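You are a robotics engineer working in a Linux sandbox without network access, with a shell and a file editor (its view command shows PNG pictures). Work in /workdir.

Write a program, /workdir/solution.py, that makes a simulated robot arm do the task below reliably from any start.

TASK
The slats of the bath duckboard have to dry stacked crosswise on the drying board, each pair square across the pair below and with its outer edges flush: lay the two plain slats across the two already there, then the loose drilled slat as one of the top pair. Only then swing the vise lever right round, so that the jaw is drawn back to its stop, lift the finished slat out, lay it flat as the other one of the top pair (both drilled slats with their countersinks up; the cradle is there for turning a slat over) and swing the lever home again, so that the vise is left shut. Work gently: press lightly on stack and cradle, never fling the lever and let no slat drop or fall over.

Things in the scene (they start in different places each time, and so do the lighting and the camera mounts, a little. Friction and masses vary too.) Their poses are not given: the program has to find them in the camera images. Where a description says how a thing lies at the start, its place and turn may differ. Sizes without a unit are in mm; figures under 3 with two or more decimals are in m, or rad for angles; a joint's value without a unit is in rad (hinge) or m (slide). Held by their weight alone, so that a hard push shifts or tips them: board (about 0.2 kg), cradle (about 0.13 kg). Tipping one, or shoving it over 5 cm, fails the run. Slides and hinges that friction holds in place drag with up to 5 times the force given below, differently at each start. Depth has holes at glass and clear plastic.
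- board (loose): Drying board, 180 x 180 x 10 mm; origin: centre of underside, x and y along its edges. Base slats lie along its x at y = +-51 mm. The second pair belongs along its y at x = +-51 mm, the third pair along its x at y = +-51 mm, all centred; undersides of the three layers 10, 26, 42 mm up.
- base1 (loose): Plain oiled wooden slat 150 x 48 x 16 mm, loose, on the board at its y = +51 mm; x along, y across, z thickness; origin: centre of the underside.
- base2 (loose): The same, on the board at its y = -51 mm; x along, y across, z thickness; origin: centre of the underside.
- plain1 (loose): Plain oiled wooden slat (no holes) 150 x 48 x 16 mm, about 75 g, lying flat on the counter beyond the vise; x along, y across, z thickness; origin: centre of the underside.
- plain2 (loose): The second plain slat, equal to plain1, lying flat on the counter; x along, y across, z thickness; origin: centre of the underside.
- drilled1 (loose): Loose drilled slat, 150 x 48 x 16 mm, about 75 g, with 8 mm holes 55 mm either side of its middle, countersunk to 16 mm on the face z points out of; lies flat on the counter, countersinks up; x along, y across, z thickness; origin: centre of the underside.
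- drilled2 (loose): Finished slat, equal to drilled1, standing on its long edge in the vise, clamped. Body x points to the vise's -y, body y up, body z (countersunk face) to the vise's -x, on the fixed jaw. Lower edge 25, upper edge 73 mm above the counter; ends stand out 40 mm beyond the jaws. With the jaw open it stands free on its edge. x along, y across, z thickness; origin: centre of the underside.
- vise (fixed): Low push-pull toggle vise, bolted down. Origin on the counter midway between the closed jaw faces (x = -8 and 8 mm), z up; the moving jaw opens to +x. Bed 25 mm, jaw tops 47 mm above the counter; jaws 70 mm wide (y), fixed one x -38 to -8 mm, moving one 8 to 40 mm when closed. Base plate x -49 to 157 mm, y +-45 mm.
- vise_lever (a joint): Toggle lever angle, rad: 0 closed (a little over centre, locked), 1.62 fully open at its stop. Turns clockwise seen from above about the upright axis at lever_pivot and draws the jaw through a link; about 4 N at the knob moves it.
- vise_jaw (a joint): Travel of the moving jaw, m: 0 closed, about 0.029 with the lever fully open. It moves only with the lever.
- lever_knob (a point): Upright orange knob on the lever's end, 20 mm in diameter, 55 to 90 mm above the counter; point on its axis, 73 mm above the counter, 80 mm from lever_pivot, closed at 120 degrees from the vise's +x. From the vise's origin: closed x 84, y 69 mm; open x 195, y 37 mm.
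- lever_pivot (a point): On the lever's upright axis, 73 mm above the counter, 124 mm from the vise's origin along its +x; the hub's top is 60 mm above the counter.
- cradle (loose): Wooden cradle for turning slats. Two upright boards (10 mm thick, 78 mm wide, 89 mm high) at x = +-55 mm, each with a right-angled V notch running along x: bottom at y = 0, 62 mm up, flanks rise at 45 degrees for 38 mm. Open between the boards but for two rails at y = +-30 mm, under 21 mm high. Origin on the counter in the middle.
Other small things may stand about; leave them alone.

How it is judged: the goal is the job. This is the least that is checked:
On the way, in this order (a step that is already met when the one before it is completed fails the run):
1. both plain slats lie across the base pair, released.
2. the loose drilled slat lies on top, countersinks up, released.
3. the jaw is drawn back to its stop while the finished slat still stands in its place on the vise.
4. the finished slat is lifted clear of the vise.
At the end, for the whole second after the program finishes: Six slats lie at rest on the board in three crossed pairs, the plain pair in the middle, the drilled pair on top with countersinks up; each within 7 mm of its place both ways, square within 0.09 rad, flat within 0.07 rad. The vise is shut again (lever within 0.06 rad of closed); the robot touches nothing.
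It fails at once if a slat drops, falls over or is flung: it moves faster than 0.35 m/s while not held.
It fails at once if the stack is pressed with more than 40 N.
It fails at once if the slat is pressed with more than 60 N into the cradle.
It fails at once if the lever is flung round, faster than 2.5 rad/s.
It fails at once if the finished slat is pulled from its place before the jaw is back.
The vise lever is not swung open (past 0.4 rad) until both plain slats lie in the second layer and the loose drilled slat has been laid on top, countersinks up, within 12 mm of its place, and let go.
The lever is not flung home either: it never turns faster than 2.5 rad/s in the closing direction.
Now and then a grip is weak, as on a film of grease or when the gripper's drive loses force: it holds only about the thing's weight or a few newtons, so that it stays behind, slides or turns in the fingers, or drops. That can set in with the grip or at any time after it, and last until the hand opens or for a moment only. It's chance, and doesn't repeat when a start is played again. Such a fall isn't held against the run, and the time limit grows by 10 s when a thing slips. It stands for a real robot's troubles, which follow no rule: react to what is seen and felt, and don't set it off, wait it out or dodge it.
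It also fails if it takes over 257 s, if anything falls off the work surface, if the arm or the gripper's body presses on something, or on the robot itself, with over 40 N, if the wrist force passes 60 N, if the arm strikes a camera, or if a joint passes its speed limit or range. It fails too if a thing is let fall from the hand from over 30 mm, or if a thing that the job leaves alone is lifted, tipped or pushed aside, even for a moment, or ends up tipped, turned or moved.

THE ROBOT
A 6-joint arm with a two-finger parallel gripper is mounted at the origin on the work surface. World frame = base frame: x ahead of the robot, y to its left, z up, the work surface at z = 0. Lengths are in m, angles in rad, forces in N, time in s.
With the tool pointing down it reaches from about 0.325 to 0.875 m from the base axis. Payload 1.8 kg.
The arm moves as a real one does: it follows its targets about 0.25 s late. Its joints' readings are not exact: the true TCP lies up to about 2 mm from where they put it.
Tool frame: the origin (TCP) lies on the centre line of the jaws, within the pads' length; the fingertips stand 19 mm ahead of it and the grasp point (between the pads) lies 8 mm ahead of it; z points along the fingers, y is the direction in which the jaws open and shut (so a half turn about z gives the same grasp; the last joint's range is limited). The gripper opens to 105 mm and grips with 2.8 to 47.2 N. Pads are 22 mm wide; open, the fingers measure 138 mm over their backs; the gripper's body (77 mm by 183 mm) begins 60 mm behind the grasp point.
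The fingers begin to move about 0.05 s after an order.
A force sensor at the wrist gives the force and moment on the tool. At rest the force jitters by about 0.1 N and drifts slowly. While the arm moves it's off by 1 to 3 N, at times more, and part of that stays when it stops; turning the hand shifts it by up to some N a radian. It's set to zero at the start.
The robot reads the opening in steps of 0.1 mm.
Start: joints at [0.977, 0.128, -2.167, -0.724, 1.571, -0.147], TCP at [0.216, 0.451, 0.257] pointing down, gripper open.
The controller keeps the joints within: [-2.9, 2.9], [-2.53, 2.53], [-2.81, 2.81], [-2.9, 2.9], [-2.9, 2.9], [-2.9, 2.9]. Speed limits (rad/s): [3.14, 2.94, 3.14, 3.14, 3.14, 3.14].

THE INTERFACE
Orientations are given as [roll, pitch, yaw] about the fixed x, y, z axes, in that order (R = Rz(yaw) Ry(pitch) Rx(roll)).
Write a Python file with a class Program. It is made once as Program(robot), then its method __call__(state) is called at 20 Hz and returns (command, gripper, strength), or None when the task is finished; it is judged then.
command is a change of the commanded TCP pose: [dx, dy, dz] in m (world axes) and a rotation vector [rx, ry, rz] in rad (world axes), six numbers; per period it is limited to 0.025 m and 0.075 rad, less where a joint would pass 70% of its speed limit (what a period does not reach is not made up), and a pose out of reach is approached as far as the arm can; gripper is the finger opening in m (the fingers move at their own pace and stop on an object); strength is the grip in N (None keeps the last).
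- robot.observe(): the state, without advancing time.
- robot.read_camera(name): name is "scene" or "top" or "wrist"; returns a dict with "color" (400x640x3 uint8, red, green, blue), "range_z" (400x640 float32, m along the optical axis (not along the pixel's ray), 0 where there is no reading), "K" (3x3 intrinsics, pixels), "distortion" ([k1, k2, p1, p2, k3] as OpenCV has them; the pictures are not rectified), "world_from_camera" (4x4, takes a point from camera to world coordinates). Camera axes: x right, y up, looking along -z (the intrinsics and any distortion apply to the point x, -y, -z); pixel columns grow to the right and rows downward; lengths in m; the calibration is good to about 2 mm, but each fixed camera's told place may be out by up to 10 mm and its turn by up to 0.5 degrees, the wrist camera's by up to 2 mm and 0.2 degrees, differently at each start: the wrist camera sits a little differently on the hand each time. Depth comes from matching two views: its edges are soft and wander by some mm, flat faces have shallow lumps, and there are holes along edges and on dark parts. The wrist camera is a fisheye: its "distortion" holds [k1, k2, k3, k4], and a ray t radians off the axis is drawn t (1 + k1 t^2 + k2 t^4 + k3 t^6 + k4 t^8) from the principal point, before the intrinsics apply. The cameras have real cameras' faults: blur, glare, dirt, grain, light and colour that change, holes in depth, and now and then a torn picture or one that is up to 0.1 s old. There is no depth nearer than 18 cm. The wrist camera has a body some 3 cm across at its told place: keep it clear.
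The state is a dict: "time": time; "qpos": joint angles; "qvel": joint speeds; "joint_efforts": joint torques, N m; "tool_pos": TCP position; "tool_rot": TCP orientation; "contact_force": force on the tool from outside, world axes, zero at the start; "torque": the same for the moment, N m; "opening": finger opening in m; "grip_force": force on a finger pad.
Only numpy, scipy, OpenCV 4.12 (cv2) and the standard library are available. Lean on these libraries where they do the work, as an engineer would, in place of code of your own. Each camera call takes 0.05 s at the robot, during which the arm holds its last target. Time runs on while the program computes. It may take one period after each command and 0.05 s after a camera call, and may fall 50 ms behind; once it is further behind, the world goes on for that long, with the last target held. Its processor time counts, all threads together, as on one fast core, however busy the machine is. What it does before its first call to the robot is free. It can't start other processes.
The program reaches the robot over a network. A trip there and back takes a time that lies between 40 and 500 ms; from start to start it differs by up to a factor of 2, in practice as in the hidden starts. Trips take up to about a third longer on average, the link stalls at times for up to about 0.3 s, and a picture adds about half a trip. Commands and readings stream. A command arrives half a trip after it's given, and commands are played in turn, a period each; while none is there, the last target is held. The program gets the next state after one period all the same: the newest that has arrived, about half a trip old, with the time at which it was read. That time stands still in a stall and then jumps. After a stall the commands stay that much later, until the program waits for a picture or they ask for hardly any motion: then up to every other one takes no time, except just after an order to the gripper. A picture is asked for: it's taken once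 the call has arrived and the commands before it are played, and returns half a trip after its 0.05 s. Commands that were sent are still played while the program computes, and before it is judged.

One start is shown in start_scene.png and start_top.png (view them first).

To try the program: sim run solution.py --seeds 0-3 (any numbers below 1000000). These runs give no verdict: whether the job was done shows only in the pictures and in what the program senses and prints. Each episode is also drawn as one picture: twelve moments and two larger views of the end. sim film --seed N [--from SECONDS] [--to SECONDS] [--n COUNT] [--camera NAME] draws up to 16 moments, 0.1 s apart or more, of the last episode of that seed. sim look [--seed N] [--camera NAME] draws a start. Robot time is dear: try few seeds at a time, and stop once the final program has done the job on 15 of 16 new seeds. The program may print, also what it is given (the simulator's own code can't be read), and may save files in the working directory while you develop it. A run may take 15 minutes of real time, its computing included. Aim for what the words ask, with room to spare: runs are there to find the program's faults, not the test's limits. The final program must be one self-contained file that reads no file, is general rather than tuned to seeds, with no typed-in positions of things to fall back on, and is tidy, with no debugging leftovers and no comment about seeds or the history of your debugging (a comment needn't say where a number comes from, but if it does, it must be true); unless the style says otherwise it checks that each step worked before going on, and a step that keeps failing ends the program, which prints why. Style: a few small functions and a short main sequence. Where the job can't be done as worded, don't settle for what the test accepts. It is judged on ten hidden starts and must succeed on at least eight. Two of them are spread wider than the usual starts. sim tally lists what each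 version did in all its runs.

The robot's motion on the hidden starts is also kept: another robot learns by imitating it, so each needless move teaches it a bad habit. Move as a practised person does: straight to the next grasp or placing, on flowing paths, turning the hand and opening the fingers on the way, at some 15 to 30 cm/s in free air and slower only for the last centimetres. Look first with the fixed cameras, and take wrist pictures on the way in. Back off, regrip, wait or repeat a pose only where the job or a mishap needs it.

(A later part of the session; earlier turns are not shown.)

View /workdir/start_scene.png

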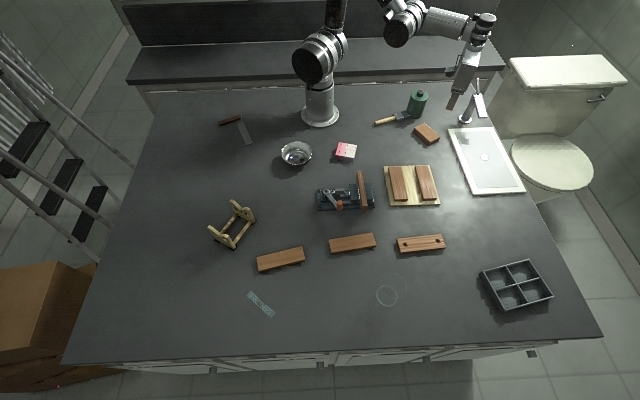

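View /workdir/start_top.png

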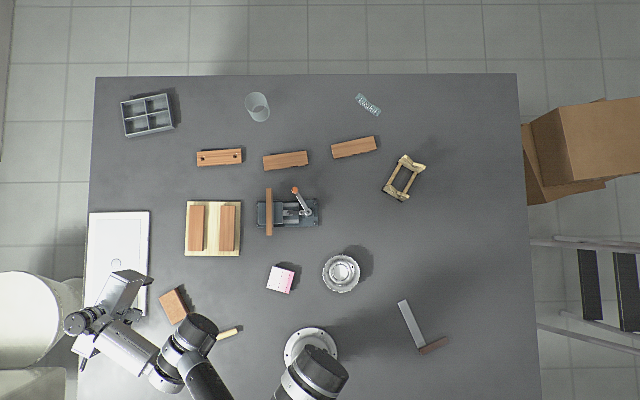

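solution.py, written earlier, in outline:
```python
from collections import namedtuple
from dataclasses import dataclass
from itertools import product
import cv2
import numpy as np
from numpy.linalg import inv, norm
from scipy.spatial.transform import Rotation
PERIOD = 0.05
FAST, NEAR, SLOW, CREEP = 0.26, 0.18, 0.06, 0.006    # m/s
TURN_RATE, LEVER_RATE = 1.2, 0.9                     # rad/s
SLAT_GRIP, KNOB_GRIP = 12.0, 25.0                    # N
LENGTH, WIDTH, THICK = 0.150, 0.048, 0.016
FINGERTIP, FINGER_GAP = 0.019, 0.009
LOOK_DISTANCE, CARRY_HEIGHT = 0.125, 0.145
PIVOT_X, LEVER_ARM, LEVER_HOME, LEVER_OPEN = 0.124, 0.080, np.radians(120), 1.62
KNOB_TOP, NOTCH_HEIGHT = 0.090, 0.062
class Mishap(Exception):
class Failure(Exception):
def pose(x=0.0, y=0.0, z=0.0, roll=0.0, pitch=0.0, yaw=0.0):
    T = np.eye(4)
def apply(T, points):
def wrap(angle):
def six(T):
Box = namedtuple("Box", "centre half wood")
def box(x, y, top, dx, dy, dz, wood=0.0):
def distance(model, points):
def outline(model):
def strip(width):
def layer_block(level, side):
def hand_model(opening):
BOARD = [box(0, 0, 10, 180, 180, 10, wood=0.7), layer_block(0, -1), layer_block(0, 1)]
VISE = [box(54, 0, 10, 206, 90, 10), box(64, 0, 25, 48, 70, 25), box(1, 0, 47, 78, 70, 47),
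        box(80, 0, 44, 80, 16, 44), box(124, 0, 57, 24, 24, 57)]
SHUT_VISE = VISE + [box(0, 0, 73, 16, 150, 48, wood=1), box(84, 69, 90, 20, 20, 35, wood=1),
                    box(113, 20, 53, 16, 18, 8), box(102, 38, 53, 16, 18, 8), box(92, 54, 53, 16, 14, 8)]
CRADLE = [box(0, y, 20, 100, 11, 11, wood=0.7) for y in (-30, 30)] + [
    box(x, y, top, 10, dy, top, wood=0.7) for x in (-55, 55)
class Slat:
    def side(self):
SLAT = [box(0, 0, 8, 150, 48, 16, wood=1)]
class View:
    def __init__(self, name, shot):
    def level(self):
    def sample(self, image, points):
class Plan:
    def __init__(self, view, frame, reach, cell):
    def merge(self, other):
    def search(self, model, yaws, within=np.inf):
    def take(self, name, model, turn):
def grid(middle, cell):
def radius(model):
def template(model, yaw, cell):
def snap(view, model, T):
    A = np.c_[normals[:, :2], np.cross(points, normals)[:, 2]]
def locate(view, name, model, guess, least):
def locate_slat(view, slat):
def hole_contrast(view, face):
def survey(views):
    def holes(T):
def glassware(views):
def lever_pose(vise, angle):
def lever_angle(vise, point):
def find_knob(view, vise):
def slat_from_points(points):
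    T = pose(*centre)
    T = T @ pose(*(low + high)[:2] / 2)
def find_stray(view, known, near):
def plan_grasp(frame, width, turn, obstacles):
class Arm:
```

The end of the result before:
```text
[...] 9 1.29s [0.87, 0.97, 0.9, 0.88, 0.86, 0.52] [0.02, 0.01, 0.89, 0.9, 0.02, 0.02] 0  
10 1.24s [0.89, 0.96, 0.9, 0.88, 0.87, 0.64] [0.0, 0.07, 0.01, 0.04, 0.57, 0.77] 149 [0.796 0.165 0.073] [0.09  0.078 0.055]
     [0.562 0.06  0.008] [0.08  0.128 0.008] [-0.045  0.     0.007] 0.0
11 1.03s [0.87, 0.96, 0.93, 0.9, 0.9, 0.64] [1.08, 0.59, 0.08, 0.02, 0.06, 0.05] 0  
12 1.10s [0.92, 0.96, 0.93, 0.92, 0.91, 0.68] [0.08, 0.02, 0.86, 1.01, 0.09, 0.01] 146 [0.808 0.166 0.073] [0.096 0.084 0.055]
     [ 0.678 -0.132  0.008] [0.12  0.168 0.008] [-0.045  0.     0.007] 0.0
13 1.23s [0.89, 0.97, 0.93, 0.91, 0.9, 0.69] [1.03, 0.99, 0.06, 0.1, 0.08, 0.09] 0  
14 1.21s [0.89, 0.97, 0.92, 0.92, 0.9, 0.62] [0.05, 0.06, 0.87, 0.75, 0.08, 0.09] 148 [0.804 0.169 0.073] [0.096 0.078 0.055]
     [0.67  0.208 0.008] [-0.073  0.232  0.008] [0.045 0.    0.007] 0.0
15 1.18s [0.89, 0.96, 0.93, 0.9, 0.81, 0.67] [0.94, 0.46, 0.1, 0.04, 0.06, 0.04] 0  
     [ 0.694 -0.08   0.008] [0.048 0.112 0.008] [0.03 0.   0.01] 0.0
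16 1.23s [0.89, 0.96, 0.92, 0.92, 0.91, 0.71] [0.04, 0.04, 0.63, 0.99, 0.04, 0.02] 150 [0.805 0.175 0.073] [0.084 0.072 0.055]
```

```bash
cd /workdir; cat solution.py hooks.py > dev.py; time sim run dev.py --seeds 1,4
```

```text
seed 1: stopped at 110.54 s: the program stopped with an error, or used up its computing time (110.54 s, 0.56 s of it while the program computed)
  peaks (forces smoothed over 0.04 s; joint_speed as a share of its limit): {'wrist_N': 49.47, 'joint_speed': 0.46}
  printed:
    Traceback (most recent call last):
      File "/workdir/dev.py", line 747, in __call__
        _pk.dump((_LOG,_PICS),open(f"/workdir/data/run_{tag}.pkl","wb")); print("log",tag)
        ~~~~~~~~^^^^^^^^^^^^^^^^^^^^^^^^^^^^^^^^^^^^^^^^^^^^^^^^^^^^^^^^
    OSError: [Errno 27] File too large
    [3.4] slat share 0.93 d=(-4.5,2.8,0.077)
    Trying again: it slipped from the fingers.
    [8.4] slat share 0.92 d=(0.2,0.1,0.007)
    [13.2] board share 0.47 d=(-3.6,0.7,-0.012)
    [16.5] board share 0.59 d=(0.1,0.5,0.003)
    [16.5] slat share 0.96 d=(-0.1,-1.5,-0.002)
    [19.8] slat share 0.95 d=(-4.5,-1.1,0.031)
    [26.0] board share 0.35 d=(-0.3,-0.7,-0.002)
    [29.4] board share 0.44 d=(0.4,0.3,0.003)
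    [29.4] slat share 0.99 d=(0.4,2.2,-0.003)
    [31.5] slat share 0.95 d=(-6.1,3.6,-0.035)
    [31.5] grasp [0.0188 0.     0.0118] lean -0.2
    [36.9] board share 0.38 d=(0.5,1.7,0.001)
    [40.2] board share 0.42 d=(0.1,0.2,-0.001)
    [40.2] slat share 0.98 d=(0.5,2.7,0.012)
    [42.6] vise share 0.46 d=(6.0,-3.7,0.107)
    [42.6] lever -0.005 r=81.2
    Trying again: the lever is stuck.
    [47.1] lever 0.730 r=82.5
    [53.1] lever 1.591 r=83.2
    [55.0] slat share 0.93 d=(1.0,-1.5,-0.005)
    [60.1] cradle share 0.49 d=(-0.2,1.0,0.006)
    [65.8] slat share 0.84 d=(0.1,-3.9,0.010)
    [72.3] LOCATE FAILED board 0.09
    [72.6] LOCATE FAILED board 0.09
    [72.9] LOCATE FAILED board 0.09
    Trying again: the board is not where it was expected.
    [75.1] slat share 0.99 d=(-0.2,0.0,0.003)
    [75.1] grasp [0.0112 0.     0.0088] lean 0.2
    [78.8] LOCATE FAILED board 0.08
    [79.1] LOCATE FAILED board 0.08
    [79.4] LOCATE FAILED board 0.08
    Trying again: the board is not where it was expected.
    [81.7] slat share 0.94 d=(0.3,-0.2,-0.001)
    [85.5] board share 0.19 d=(1.0,5.1,-0.010)
    [89.0] board share 0.21 d=(0.4,-2.2,0.008)
    [89.0] slat share 0.95 d=(-1.0,-4.6,-0.003)
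    [90.0] slat share 0.98 d=(-0.2,-0.1,-0.003)
    [93.7] board share 0.20 d=(-0.6,1.8,-0.007)
    [97.1] board share 0.24 d=(0.3,-1.4,0.005)
    [97.1] slat share 0.97 d=(-0.7,-4.1,-0.003)
    [100.3] lever 1.587 r=82.2
    Trying again: the lever is stuck.
    [105.4] lever 0.254 r=81.8
    [110.4] lever -0.011 r=81.8
    Done: the slats are stacked and the vise is shut.
seed 4: ran (83.49 s, 0.57 s of it while the program computed)
  peaks (forces smoothed over 0.04 s; joint_speed as a share of its limit): {'wrist_N': 40.24, 'joint_speed': 0.39}
  printed:
    [3.4] slat share 1.00 d=(1.5,-0.9,-0.028)
    [7.9] board share 0.51 d=(-8.7,-1.9,0.027)
    [11.3] board share 0.65 d=(0.1,-0.1,0.001)
    [11.3] slat share 1.00 d=(0.9,-0.2,-0.001)
    [14.8] slat share 1.00 d=(-0.1,-3.1,0.049)
    [21.4] board share 0.31 d=(0.2,-0.1,0.001)
    [24.7] board share 0.45 d=(0.3,-0.3,-0.003)
    [24.7] slat share 0.99 d=(-0.1,-0.2,0.004)
    [27.6] slat share 1.00 d=(-1.7,-7.8,0.001)
    [33.6] board share 0.26 d=(-1.1,-0.1,0.004)
    [37.1] board share 0.39 d=(-0.1,0.3,0.002)
    [37.1] slat share 1.00 d=(-0.1,1.8,0.002)
    [39.8] vise share 0.48 d=(4.8,1.8,0.034)
    [39.8] lever -0.012 r=81.6
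    [46.7] lever 1.618 r=82.6
    [48.5] slat share 0.93 d=(-2.7,-0.4,0.008)
    [53.7] cradle share 0.52 d=(-4.2,-10.5,0.015)
    [59.3] slat share 0.83 d=(0.0,-0.9,0.004)
    [65.4] board share 0.25 d=(0.4,-1.8,-0.007)
    [68.8] board share 0.30 d=(-0.1,0.5,0.005)
    [68.8] slat share 0.98 d=(-0.3,-1.9,-0.002)
    [71.6] lever 1.616 r=82.4
    Trying again: the lever is stuck.
    [76.7] lever 0.358 r=81.6
    [82.0] lever -0.011 r=81.4
    Done: the slats are stacked and the vise is shut.
    log 3864_447
seed 1 drawn, picture: /workdir/pics/film_21_1.png
seed 4 drawn, picture: /workdir/pics/film_21_4.png
2 run

real	2m58.820s
user	0m0.051s
sys	0m0.013s
```

View /workdir/pics/film_21_4.png

```bash
cd /workdir; ls -la data/run*; cat > lg.py <<'E'
import pickle,sys,numpy as np
from solution import six,pose
np.set_printoptions(suppress=True,linewidth=200)
log,pics=pickle.load(open(f'data/run_{sys.argv[1]}.pkl','rb'))
a,b=map(float,sys.argv[2:4]);k=int(sys.argv[4]) if len(sys.argv)>4 else 1
for st,c,h in [l for l in log if a<=l[0]['time']<=b][::k]:
    p=six(pose(*st['tool_pos'],*st['tool_rot']))
    print(f"{st['time']:.2f}",(c[:3]*1e3).round(1),((p[:3]-c[:3])*1e3).round(1),f"{c[5]:.2f} {p[5]-c[5]:.2f}",st['contact_force'].round(1),f"{st['torque'][2]:.2f} | {st['opening']*1e3:.1f} {c[6]*1e3:.0f} {st['grip_force']:.1f}")
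E
python3 lg.py 3864_447 40.8 46 2; echo; python3 lg.py 3864_447 72.5 76 2;echo;  python3 lg.py 3864_447 77.8 81.4 2
```

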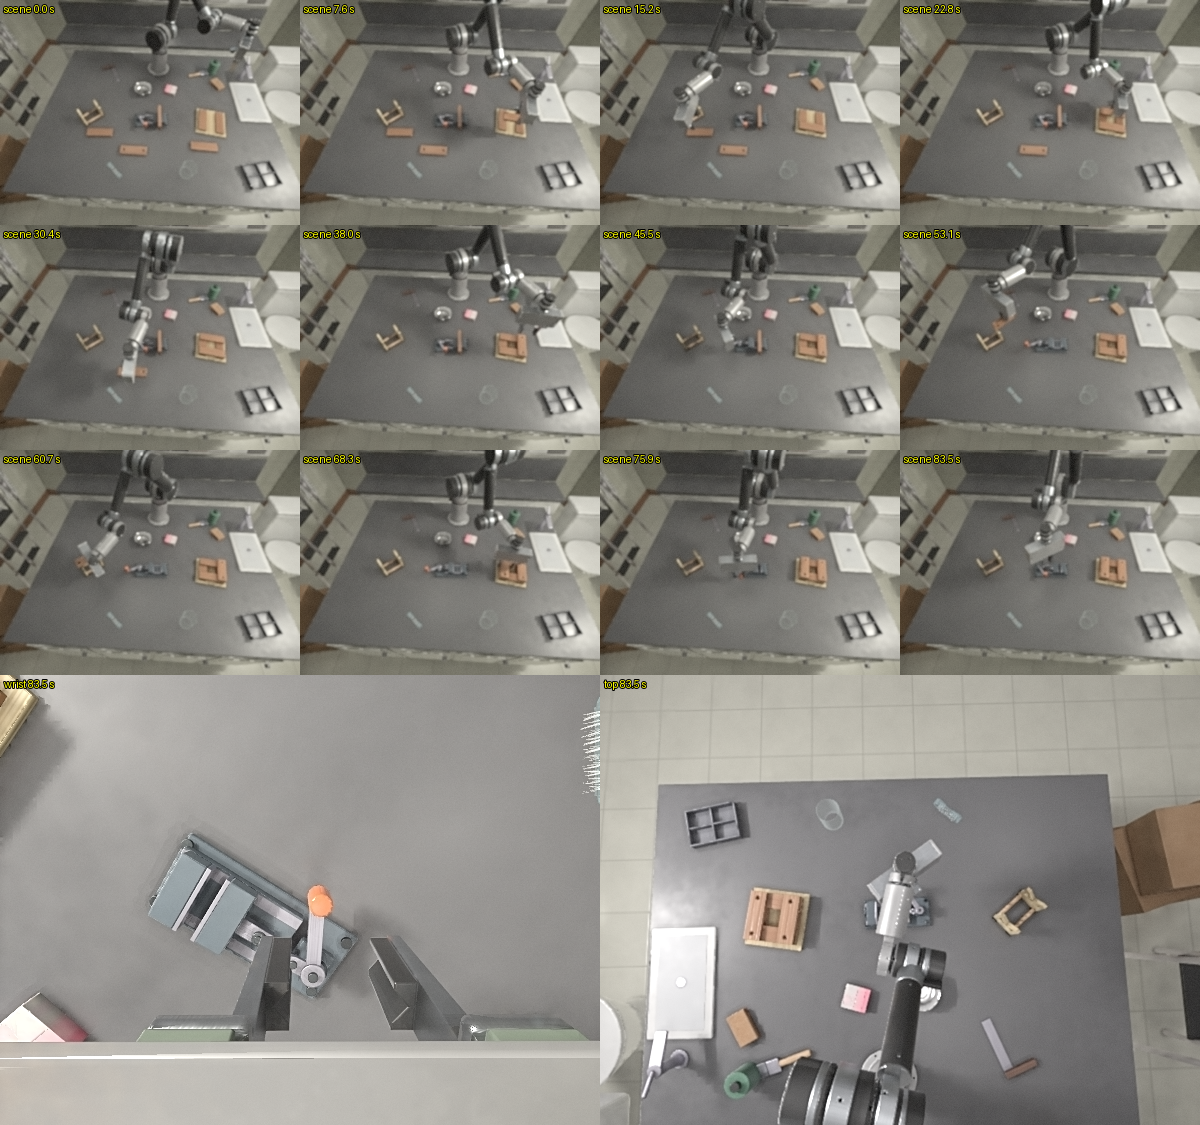

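```text
-rw-r--r-- 1 agent agent 67108864 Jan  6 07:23 data/run_3689_149.pkl
-rw-r--r-- 1 agent agent 38581738 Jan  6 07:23 data/run_3864_447.pkl
40.83 [571.4 -61.6 100.7] [-0.7  0.9 48.1] 0.57 -0.02 [-1.   1.  -0.7] -0.02 | 40.0 40 0.0
40.93 [571.4 -61.6  92.1] [-0.3  0.7 40. ] 0.57 -0.01 [-0.6  1.2 -0.4] -0.01 | 40.0 40 0.0
41.03 [571.4 -61.6  85.1] [-0.2  0.6 32.7] 0.57 -0.01 [-1.2  1.6 -0.2] -0.01 | 40.0 40 0.0
41.13 [571.4 -61.6  81.6] [-0.   0.5 24.9] 0.57 -0.00 [-0.7  1.9 -0.7] -0.00 | 40.0 40 0.0
41.23 [571.4 -61.6  81. ] [ 0.1  0.5 16.3] 0.57 -0.00 [-0.   0.8 -0.1] -0.00 | 40.0 40 0.0
41.33 [571.4 -61.6  81. ] [0.1 0.5 9. ] 0.57 -0.00 [0.  1.2 0.2] -0.01 | 40.0 40 0.0
41.43 [571.4 -61.6  81. ] [0.  0.5 4.2] 0.57 -0.00 [-0.5  1.  -0.1] -0.01 | 40.0 36 0.0
41.53 [571.4 -61.6  81. ] [0.2 0.4 2.3] 0.57 -0.00 [-0.3  1.   0.1] -0.01 | 40.0 28 0.0
41.63 [571.4 -61.6  81. ] [0.5 0.4 2. ] 0.57 -0.00 [-0.4  1.3  0.1] -0.00 | 34.6 20 0.0
41.73 [571.4 -61.6  81. ] [0.6 0.3 1.9] 0.57 -0.00 [-0.3  1.2  0.1] -0.00 | 26.9 12 0.0
41.83 [571.5 -61.7  81. ] [ 1.  -0.5  2. ] 0.57 0.00 [ 20.9 -13.  -18.2] 0.14 | 19.7 8 25.2
41.93 [572.2 -62.9  81. ] [0.4 0.6 1.9] 0.55 0.02 [11.9 -3.9 -5. ] 0.12 | 19.7 8 25.1
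42.03 [574.3 -66.7  81. ] [-1.7  4.4  1.9] 0.50 0.07 [11.9 -3.9 -5.1] 0.12 | 19.7 8 25.1
42.13 [577.1 -72.7  81. ] [-4.5 10.3  1.9] 0.41 0.15 [11.9 -3.9 -5.1] 0.11 | 19.7 8 25.1
42.23 [579.7 -79.3  81. ] [-7.1 16.8  1.9] 0.32 0.23 [ 9.8  1.1 -1. ] 0.43 | 19.7 8 25.0
42.33 [581.6 -86.1  81. ] [-8.3 21.9  1.9] 0.24 0.27 [ 8.6  3.4 -1.8] 0.41 | 19.7 8 25.0
42.43 [583.  -93.1  81. ] [-7.3 24.5  1.9] 0.15 0.30 [10.5  3.6 -3.7] 0.38 | 19.7 8 25.0
42.53 [ 583.7 -100.1   81. ] [-5.4 25.8  1.9] 0.06 0.31 [13.4  4.2 -5.1] 0.32 | 19.7 8 25.0
42.63 [ 583.8 -107.2   81. ] [-3.1 26.5  2. ] -0.03 0.32 [15.6  3.5 -6. ] 0.33 | 19.7 8 25.0
42.73 [ 583.3 -114.3   81. ] [-0.8 27.   2. ] -0.12 0.32 [18.5  3.2 -8.4] 0.37 | 19.7 8 25.0
42.83 [ 582.1 -121.3   81. ] [ 1.6 27.   2.1] -0.21 0.32 [ 21.8   2.6 -10.5] 0.32 | 19.6 8 25.0
42.93 [ 580.3 -128.2   81. ] [ 4.  26.7  2.1] -0.30 0.32 [ 22.5   1.8 -11.3] 0.28 | 19.6 8 25.0
43.03 [ 577.9 -134.9   81. ] [ 6.4 26.1  2.2] -0.39 0.32 [ 24.8   0.2 -14.6] 0.25 | 19.6 8 25.0
43.13 [ 575.  -141.3   81. ] [ 8.7 25.3  2.2] -0.48 0.32 [ 28.   -1.4 -17. ] 0.22 | 19.6 8 25.0
43.23 [ 571.4 -147.5   81. ] [10.9 24.1  2.2] -0.57 0.32 [ 29.3  -4.5 -18.9] 0.17 | 19.6 8 25.0
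43.33 [ 567.4 -153.3   81. ] [13.2 22.8  2.1] -0.65 0.32 [ 16.5  -2.4 -11.3] 0.10 | 19.6 8 25.0
43.43 [ 562.8 -158.7   81. ] [15.6 21.5  1.8] -0.74 0.32 [-3.6  4.2  9.9] 0.16 | 19.6 8 25.0
43.53 [ 557.8 -163.7   81. ] [17.9 20.3  1.5] -0.83 0.32 [-13.1   8.9  34.6] 0.19 | 19.6 8 25.0
43.63 [ 552.4 -168.2   81. ] [19.8 18.9  1.5] -0.92 0.32 [-8.8  7.2 29.2] 0.29 | 19.6 8 25.0
43.73 [ 547.8 -171.6   81. ] [20.3 16.4  1.5] -0.99 0.30 [-4.9  6.4 27.9] 0.30 | 19.6 8 25.0
43.83 [ 545.5 -173.1   81. ] [18.  12.4  1.6] -1.03 0.24 [-2.3  4.8 25.2] 0.32 | 19.6 8 25.0
43.93 [ 545.1 -173.4   81. ] [13.5  7.8  1.6] -1.03 0.17 [-2.   3.9 23.9] 0.31 | 19.6 8 25.0
44.03 [ 544.8 -173.6   81. ] [9.3 4.2 1.6] -1.04 0.10 [-1.3  4.1 24.2] 0.27 | 19.6 8 25.0
44.13 [ 544.3 -173.9   81. ] [6.8 2.2 1.6] -1.04 0.06 [-1.1  4.5 24.1] 0.27 | 19.6 8 25.0
44.23 [ 543.8 -174.2   81. ] [5.7 1.3 1.6] -1.05 0.04 [-2.2  4.6 24. ] 0.29 | 19.6 8 25.0
44.33 [ 543.3 -174.5   81. ] [5.4 1.1 1.6] -1.06 0.04 [-2.2  4.5 24.6] 0.29 | 19.7 8 25.0
44.43 [ 542.7 -174.8   81. ] [5.3 0.9 1.6] -1.07 0.03 [-2.1  4.4 24.6] 0.31 | 19.7 8 25.0
44.53 [ 542.2 -175.1   81. ] [5.2 0.9 1.6] -1.07 0.03 [-1.8  4.  24.7] 0.31 | 19.7 8 25.0
44.63 [ 541.7 -175.3   81. ] [5.2 0.8 1.6] -1.08 0.03 [-1.6  3.8 24.4] 0.32 | 19.7 8 25.0
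44.73 [ 541.1 -175.6   81. ] [5.2 0.7 1.6] -1.09 0.03 [-1.6  3.9 24.2] 0.31 | 19.7 8 25.0
44.83 [ 540.6 -175.9   81. ] [5.2 0.7 1.6] -1.10 0.03 [-1.3  3.8 24.1] 0.32 | 19.7 8 25.0
44.93 [ 540.1 -176.2   81. ] [5.2 0.7 1.6] -1.10 0.03 [-1.8  3.6 24.1] 0.32 | 19.7 8 25.0
45.03 [ 539.5 -176.4   81. ] [5.2 0.7 1.6] -1.11 0.03 [-1.4  3.6 24. ] 0.32 | 19.7 8 25.0
45.13 [ 539.  -176.7   81. ] [5.3 0.6 1.6] -1.12 0.03 [-1.   3.1 23.8] 0.32 | 19.7 8 25.0
45.23 [ 538.5 -177.    81. ] [5.2 0.5 1.6] -1.13 0.03 [-1.1  3.  23.9] 0.33 | 19.7 8 25.0
45.33 [ 537.9 -177.2   81. ] [5.2 0.5 1.6] -1.13 0.03 [-0.7  3.  24. ] 0.31 | 19.7 8 25.0
45.43 [ 537.4 -177.5   81. ] [5.6 0.7 1.6] -1.14 0.03 [ 6.3  4.7 18.4] 0.30 | 19.6 8 25.0
45.53 [ 542.9 -176.8   82.6] [-0.1  0.  -0. ] -1.11 -0.00 [10.7  5.2 15.1] 0.31 | 19.6 40 25.0
45.63 [ 542.9 -176.8   82.6] [-0.2  0.1 -0. ] -1.11 -0.01 [14.3  6.2 12.2] 0.27 | 19.6 40 25.0
45.73 [ 542.9 -176.8   82.7] [-2.   0.7 -1.6] -1.11 -0.01 [ 2.   3.7 -0.7] -0.05 | 30.0 40 0.0
45.83 [ 542.7 -176.7   84.6] [-1.8  0.6 -3.4] -1.11 -0.01 [2.5 3.4 0.6] -0.04 | 38.8 40 0.0
45.93 [ 542.1 -176.5   90.5] [-1.2  0.4 -9.2] -1.12 0.00 [2.1 3.7 0.1] -0.04 | 39.8 40 0.0

72.54 [ 543.3 -174.5   96.3] [ 0.9 -0.1 44. ] -1.06 -0.00 [ 2.9  3.5 -0.3] -0.05 | 40.0 40 0.0
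72.64 [ 543.3 -174.5   88.2] [ 0.4  0.1 36.4] -1.06 -0.00 [2.8 4.1 0.3] -0.05 | 40.0 40 0.0
72.74 [ 543.3 -174.5   82.9] [ 0.2  0.2 29. ] -1.06 -0.00 [ 2.7  3.2 -0.3] -0.05 | 40.0 40 0.0
72.84 [ 543.3 -174.5   81.1] [ 0.2  0.2 20.7] -1.06 -0.00 [ 1.8  4.7 -0.1] -0.05 | 40.0 40 0.0
72.94 [ 543.3 -174.5   81. ] [ 0.2  0.2 12.4] -1.06 -0.00 [ 3.   3.6 -0.1] -0.05 | 40.0 40 0.0
73.04 [ 543.3 -174.5   81. ] [-0.   0.3  6.2] -1.06 -0.00 [ 2.4  3.7 -0.1] -0.05 | 40.0 40 0.0
73.14 [ 543.3 -174.5   81. ] [0.1 0.5 2.9] -1.06 -0.00 [2.2 3.9 0. ] -0.05 | 40.0 32 0.0
73.24 [ 543.3 -174.5   81. ] [0.3 0.3 2. ] -1.06 -0.00 [2.2 3.8 0. ] -0.05 | 37.9 24 0.0
73.34 [ 543.3 -174.5   81. ] [0.5 0.2 1.9] -1.06 -0.00 [ 2.   3.9 -0.1] -0.05 | 30.8 16 0.0
73.44 [ 543.3 -174.5   81. ] [0.5 0.2 1.8] -1.06 -0.00 [0.5 2.  0.8] -0.05 | 22.9 8 1.0
73.54 [ 543.7 -174.2   81. ] [ 0.1 -0.1  1.7] -1.05 -0.01 [0.1 3.1 3.3] 0.01 | 19.6 8 25.0
73.64 [ 546.1 -172.7   81. ] [-2.1 -1.6  1.7] -1.02 -0.04 [-0.5  4.2  5.1] 0.01 | 19.6 8 25.0
73.74 [ 550.7 -169.5   81. ] [-6.7 -4.8  1.7] -0.95 -0.11 [-0.7  5.   6.6] -0.00 | 19.6 8 25.0
73.84 [ 556.1 -165.2   81. ] [-12.1  -9.    1.6] -0.86 -0.19 [1.5 4.8 8.4] -0.18 | 19.6 8 25.0
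73.94 [ 561.2 -160.4   81. ] [-16.8 -13.7   1.6] -0.77 -0.25 [ 4.4  5.8 12.3] -0.47 | 19.6 8 25.0
74.04 [ 565.9 -155.1   81. ] [-19.2 -17.9   1.5] -0.68 -0.29 [ 0.1 11.5  8.7] -0.40 | 19.6 8 25.0
74.14 [ 570.1 -149.5   81. ] [-19.  -20.5   1.5] -0.60 -0.31 [-0.4 10.8 12.5] -0.42 | 19.6 8 25.0
74.24 [ 573.8 -143.5   81. ] [-17.7 -22.5   1.5] -0.51 -0.31 [ 0.7  8.4 11.1] -0.44 | 19.6 8 25.0
74.34 [ 576.9 -137.2   81. ] [-16.1 -24.1   1.6] -0.42 -0.32 [1.1 8.  8.2] -0.48 | 19.6 8 25.0
74.44 [ 579.5 -130.7   81. ] [-14.2 -25.6   1.6] -0.33 -0.32 [2.9 6.6 6.6] -0.51 | 19.6 8 25.0
74.54 [ 581.5 -124.    81. ] [-12.1 -26.8   1.6] -0.24 -0.32 [4.8 4.7 4.2] -0.50 | 19.6 8 25.0
74.64 [ 582.9 -117.1   81. ] [ -9.9 -27.8   1.6] -0.16 -0.32 [6.  4.9 2.4] -0.46 | 19.6 8 25.0
74.74 [ 583.7 -110.1   81. ] [ -7.6 -28.7   1.7] -0.07 -0.32 [8.2 2.8 0.8] -0.49 | 19.6 8 25.0
74.84 [ 583.8 -103.1   81. ] [ -5.3 -29.3   1.7] 0.02 -0.32 [11.9  2.3 -1.5] -0.42 | 19.6 8 25.0
74.94 [583.4 -96.   81. ] [ -2.8 -29.5   1.7] 0.11 -0.32 [14.6  1.9 -4.6] -0.40 | 19.6 8 25.0
75.04 [582.3 -89.1  81. ] [ -0.2 -29.5   1.7] 0.20 -0.32 [12.8  4.1 -3.7] -0.36 | 19.6 8 25.0
75.14 [580.6 -82.3  81. ] [  2.5 -29.5   1.6] 0.29 -0.32 [-5.5  5.   7.4] -0.42 | 19.6 8 25.0
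75.24 [578.3 -75.6  81. ] [  5.3 -29.8   1.3] 0.37 -0.32 [-14.6   3.5  27.1] -0.31 | 19.6 8 25.0
75.34 [580.5 -86.3  81.5] [  3.1 -13.    0.6] 0.26 -0.12 [-19.4   0.8  36.8] -0.22 | 19.6 8 25.0
75.44 [582.6 -97.   81.9] [0.1 4.3 0.2] 0.15 0.07 [-11.5   1.4  29.6] -0.29 | 19.6 8 25.0
75.54 [ 583.7 -102.3   82.2] [-1.8 13.4  0. ] 0.10 0.17 [-7.1  1.6 25.5] -0.13 | 19.7 40 25.0
75.62 [ 583.7 -102.3   82.2] [-1.8 13.3  0.1] 0.10 0.16 [-6.6  0.3 24.3] 0.11 | 19.7 40 25.0
75.74 [ 583.7 -102.3   82.3] [-2.9 10.  -0.9] 0.10 0.09 [-1.1  2.  -1.7] -0.02 | 30.0 40 0.0
75.84 [ 583.4 -101.3   84.2] [-3.1  4.7 -2.8] 0.11 0.04 [0.1 2.  0.5] -0.03 | 38.8 40 0.0
75.94 [582.5 -98.3  90.3] [-1.6 -0.8 -8.7] 0.13 -0.02 [-0.7  2.   0.3] -0.02 | 39.8 40 0.0

77.83 [582.5 -88.9  85.1] [ 3.9 -0.5 37.9] 0.20 -0.00 [-0.3  2.5  0.1] -0.02 | 40.0 40 0.0
77.92 [582.5 -88.9  81.6] [ 4.  -0.3 29.9] 0.20 -0.00 [-0.   2.2 -0.3] -0.01 | 40.0 40 0.0
78.03 [582.5 -88.9  81. ] [ 3.3  0.  20.4] 0.20 -0.00 [ 0.1  2.3 -0.1] -0.02 | 40.0 40 0.0
78.12 [582.5 -88.9  81. ] [ 1.9  0.2 11.3] 0.20 -0.00 [-0.5  1.6  0.1] -0.02 | 40.0 40 0.0
78.22 [582.5 -88.9  81. ] [1.  0.4 5.2] 0.20 -0.00 [-0.6  2.4  0.3] -0.02 | 40.0 36 0.0
78.33 [582.5 -88.9  81. ] [0.7 0.5 2.8] 0.20 -0.00 [-0.2  2.2  0. ] -0.02 | 40.0 28 0.0
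78.42 [582.5 -88.9  81. ] [0.8 0.4 2.3] 0.20 -0.00 [-0.4  2.5  0. ] -0.02 | 34.6 20 0.0
78.53 [582.5 -88.9  81. ] [0.8 0.4 2.1] 0.20 -0.00 [-0.2  2.2  0.1] -0.02 | 26.9 12 0.0
78.62 [582.4 -88.8  81. ] [0.8 0.2 1.9] 0.20 -0.00 [0.3 1.5 1.2] 0.04 | 19.7 8 25.1
78.72 [582.1 -87.5  81. ] [ 1.2 -1.1  1.9] 0.22 -0.02 [-2.4  1.9  4.5] 0.04 | 19.6 8 25.0
78.83 [581.1 -83.7  81. ] [ 2.2 -5.   1.9] 0.27 -0.07 [-3.1  1.8  6. ] 0.03 | 19.6 8 25.0
78.92 [579.2 -77.9  81. ] [  4.1 -10.8   1.8] 0.34 -0.14 [-3.6  2.   6.1] -0.06 | 19.6 8 25.0
79.03 [576.8 -71.9  81. ] [  6.3 -15.7   1.8] 0.42 -0.20 [-3.7  2.2  9.3] -0.19 | 19.7 8 25.0
79.12 [574.6 -67.2  81. ] [  7.9 -17.7   1.6] 0.49 -0.23 [-10.9   1.9  22.1] -0.33 | 19.7 8 25.0
79.22 [573.4 -64.9  81. ] [  8.2 -16.3   1.5] 0.52 -0.20 [-13.8  -0.   32.1] -0.29 | 19.7 8 25.1
79.33 [573.2 -64.5  81. ] [  7.  -12.2   1.3] 0.53 -0.14 [-14.5  -2.4  35. ] -0.28 | 19.7 8 25.1
79.42 [573.  -64.2  81. ] [ 5.3 -7.9  1.4] 0.53 -0.09 [-12.2  -2.2  31.2] -0.26 | 19.7 8 25.1
79.53 [572.7 -63.7  81. ] [ 4.2 -5.4  1.4] 0.54 -0.05 [-12.4  -3.3  32.1] -0.24 | 19.7 8 25.1
79.62 [572.4 -63.2  81. ] [ 3.7 -4.4  1.4] 0.55 -0.04 [-12.9  -3.5  32.7] -0.27 | 19.7 8 25.1
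79.72 [572.1 -62.7  81. ] [ 3.6 -4.   1.4] 0.55 -0.03 [-13.4  -3.4  32.8] -0.32 | 19.7 8 25.1
79.83 [571.8 -62.1  81. ] [ 3.5 -3.9  1.4] 0.56 -0.03 [-13.2  -3.   32.9] -0.33 | 19.7 8 25.1
79.92 [571.4 -61.6  81. ] [ 3.5 -3.8  1.4] 0.57 -0.03 [-13.2  -2.9  32.9] -0.35 | 19.7 8 25.1
80.03 [571.1 -61.1  81. ] [ 3.5 -3.7  1.4] 0.58 -0.03 [-12.9  -2.6  32.7] -0.35 | 19.7 8 25.1
80.12 [570.8 -60.6  81. ] [ 3.6 -3.7  1.4] 0.58 -0.03 [-13.   -2.4  32.6] -0.36 | 19.7 8 25.1
80.22 [570.5 -60.1  81. ] [ 3.6 -3.7  1.4] 0.59 -0.03 [-12.9  -2.7  32.5] -0.36 | 19.7 8 25.1
80.33 [570.1 -59.6  81. ] [ 3.6 -3.7  1.4] 0.60 -0.03 [-12.   -2.8  32.1] -0.32 | 19.7 8 25.1
80.42 [569.8 -59.1  81. ] [ 3.6 -3.7  1.3] 0.61 -0.03 [-12.2  -3.   32.2] -0.33 | 19.7 8 25.1
80.53 [569.4 -58.7  81. ] [ 3.7 -3.7  1.4] 0.61 -0.03 [-12.1  -2.5  31.8] -0.35 | 19.7 8 25.1
80.62 [569.1 -58.2  81. ] [ 3.8 -3.8  1.4] 0.62 -0.03 [-7.9 -6.4 27.3] -0.38 | 19.7 8 25.1
80.72 [568.7 -57.7  81. ] [ 4.1 -4.3  1.4] 0.63 -0.03 [-3.6 -7.4 23. ] -0.40 | 19.7 8 25.0
80.83 [572.8 -62.   82.4] [-0.1 -0.   0. ] 0.60 0.00 [ 0.  -7.6 19.5] -0.39 | 19.7 40 24.9
80.92 [572.8 -62.   82.4] [-0.1 -0.   0. ] 0.60 0.01 [ 2.5 -9.2 16.9] -0.35 | 19.7 40 24.9
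81.03 [572.7 -62.   82.5] [-1.7  1.3 -1.5] 0.60 0.01 [-0.6  1.  -0.7] -0.01 | 30.1 40 0.0
81.12 [572.6 -61.8  84.4] [-1.5  1.4 -3.3] 0.60 0.01 [-0.1  0.9  0.3] -0.01 | 38.8 40 0.0
81.22 [572.1 -61.5  90.3] [-1.   1.1 -9.2] 0.61 0.00 [-0.2  1.1 -0.3] -0.01 | 39.8 40 0.0
81.33 [571.4 -61.  102.1] [ -0.4   0.6 -21.1] 0.61 -0.01 [-0.3  1.1 -0.2] -0.01 | 40.0 40 0.0
```

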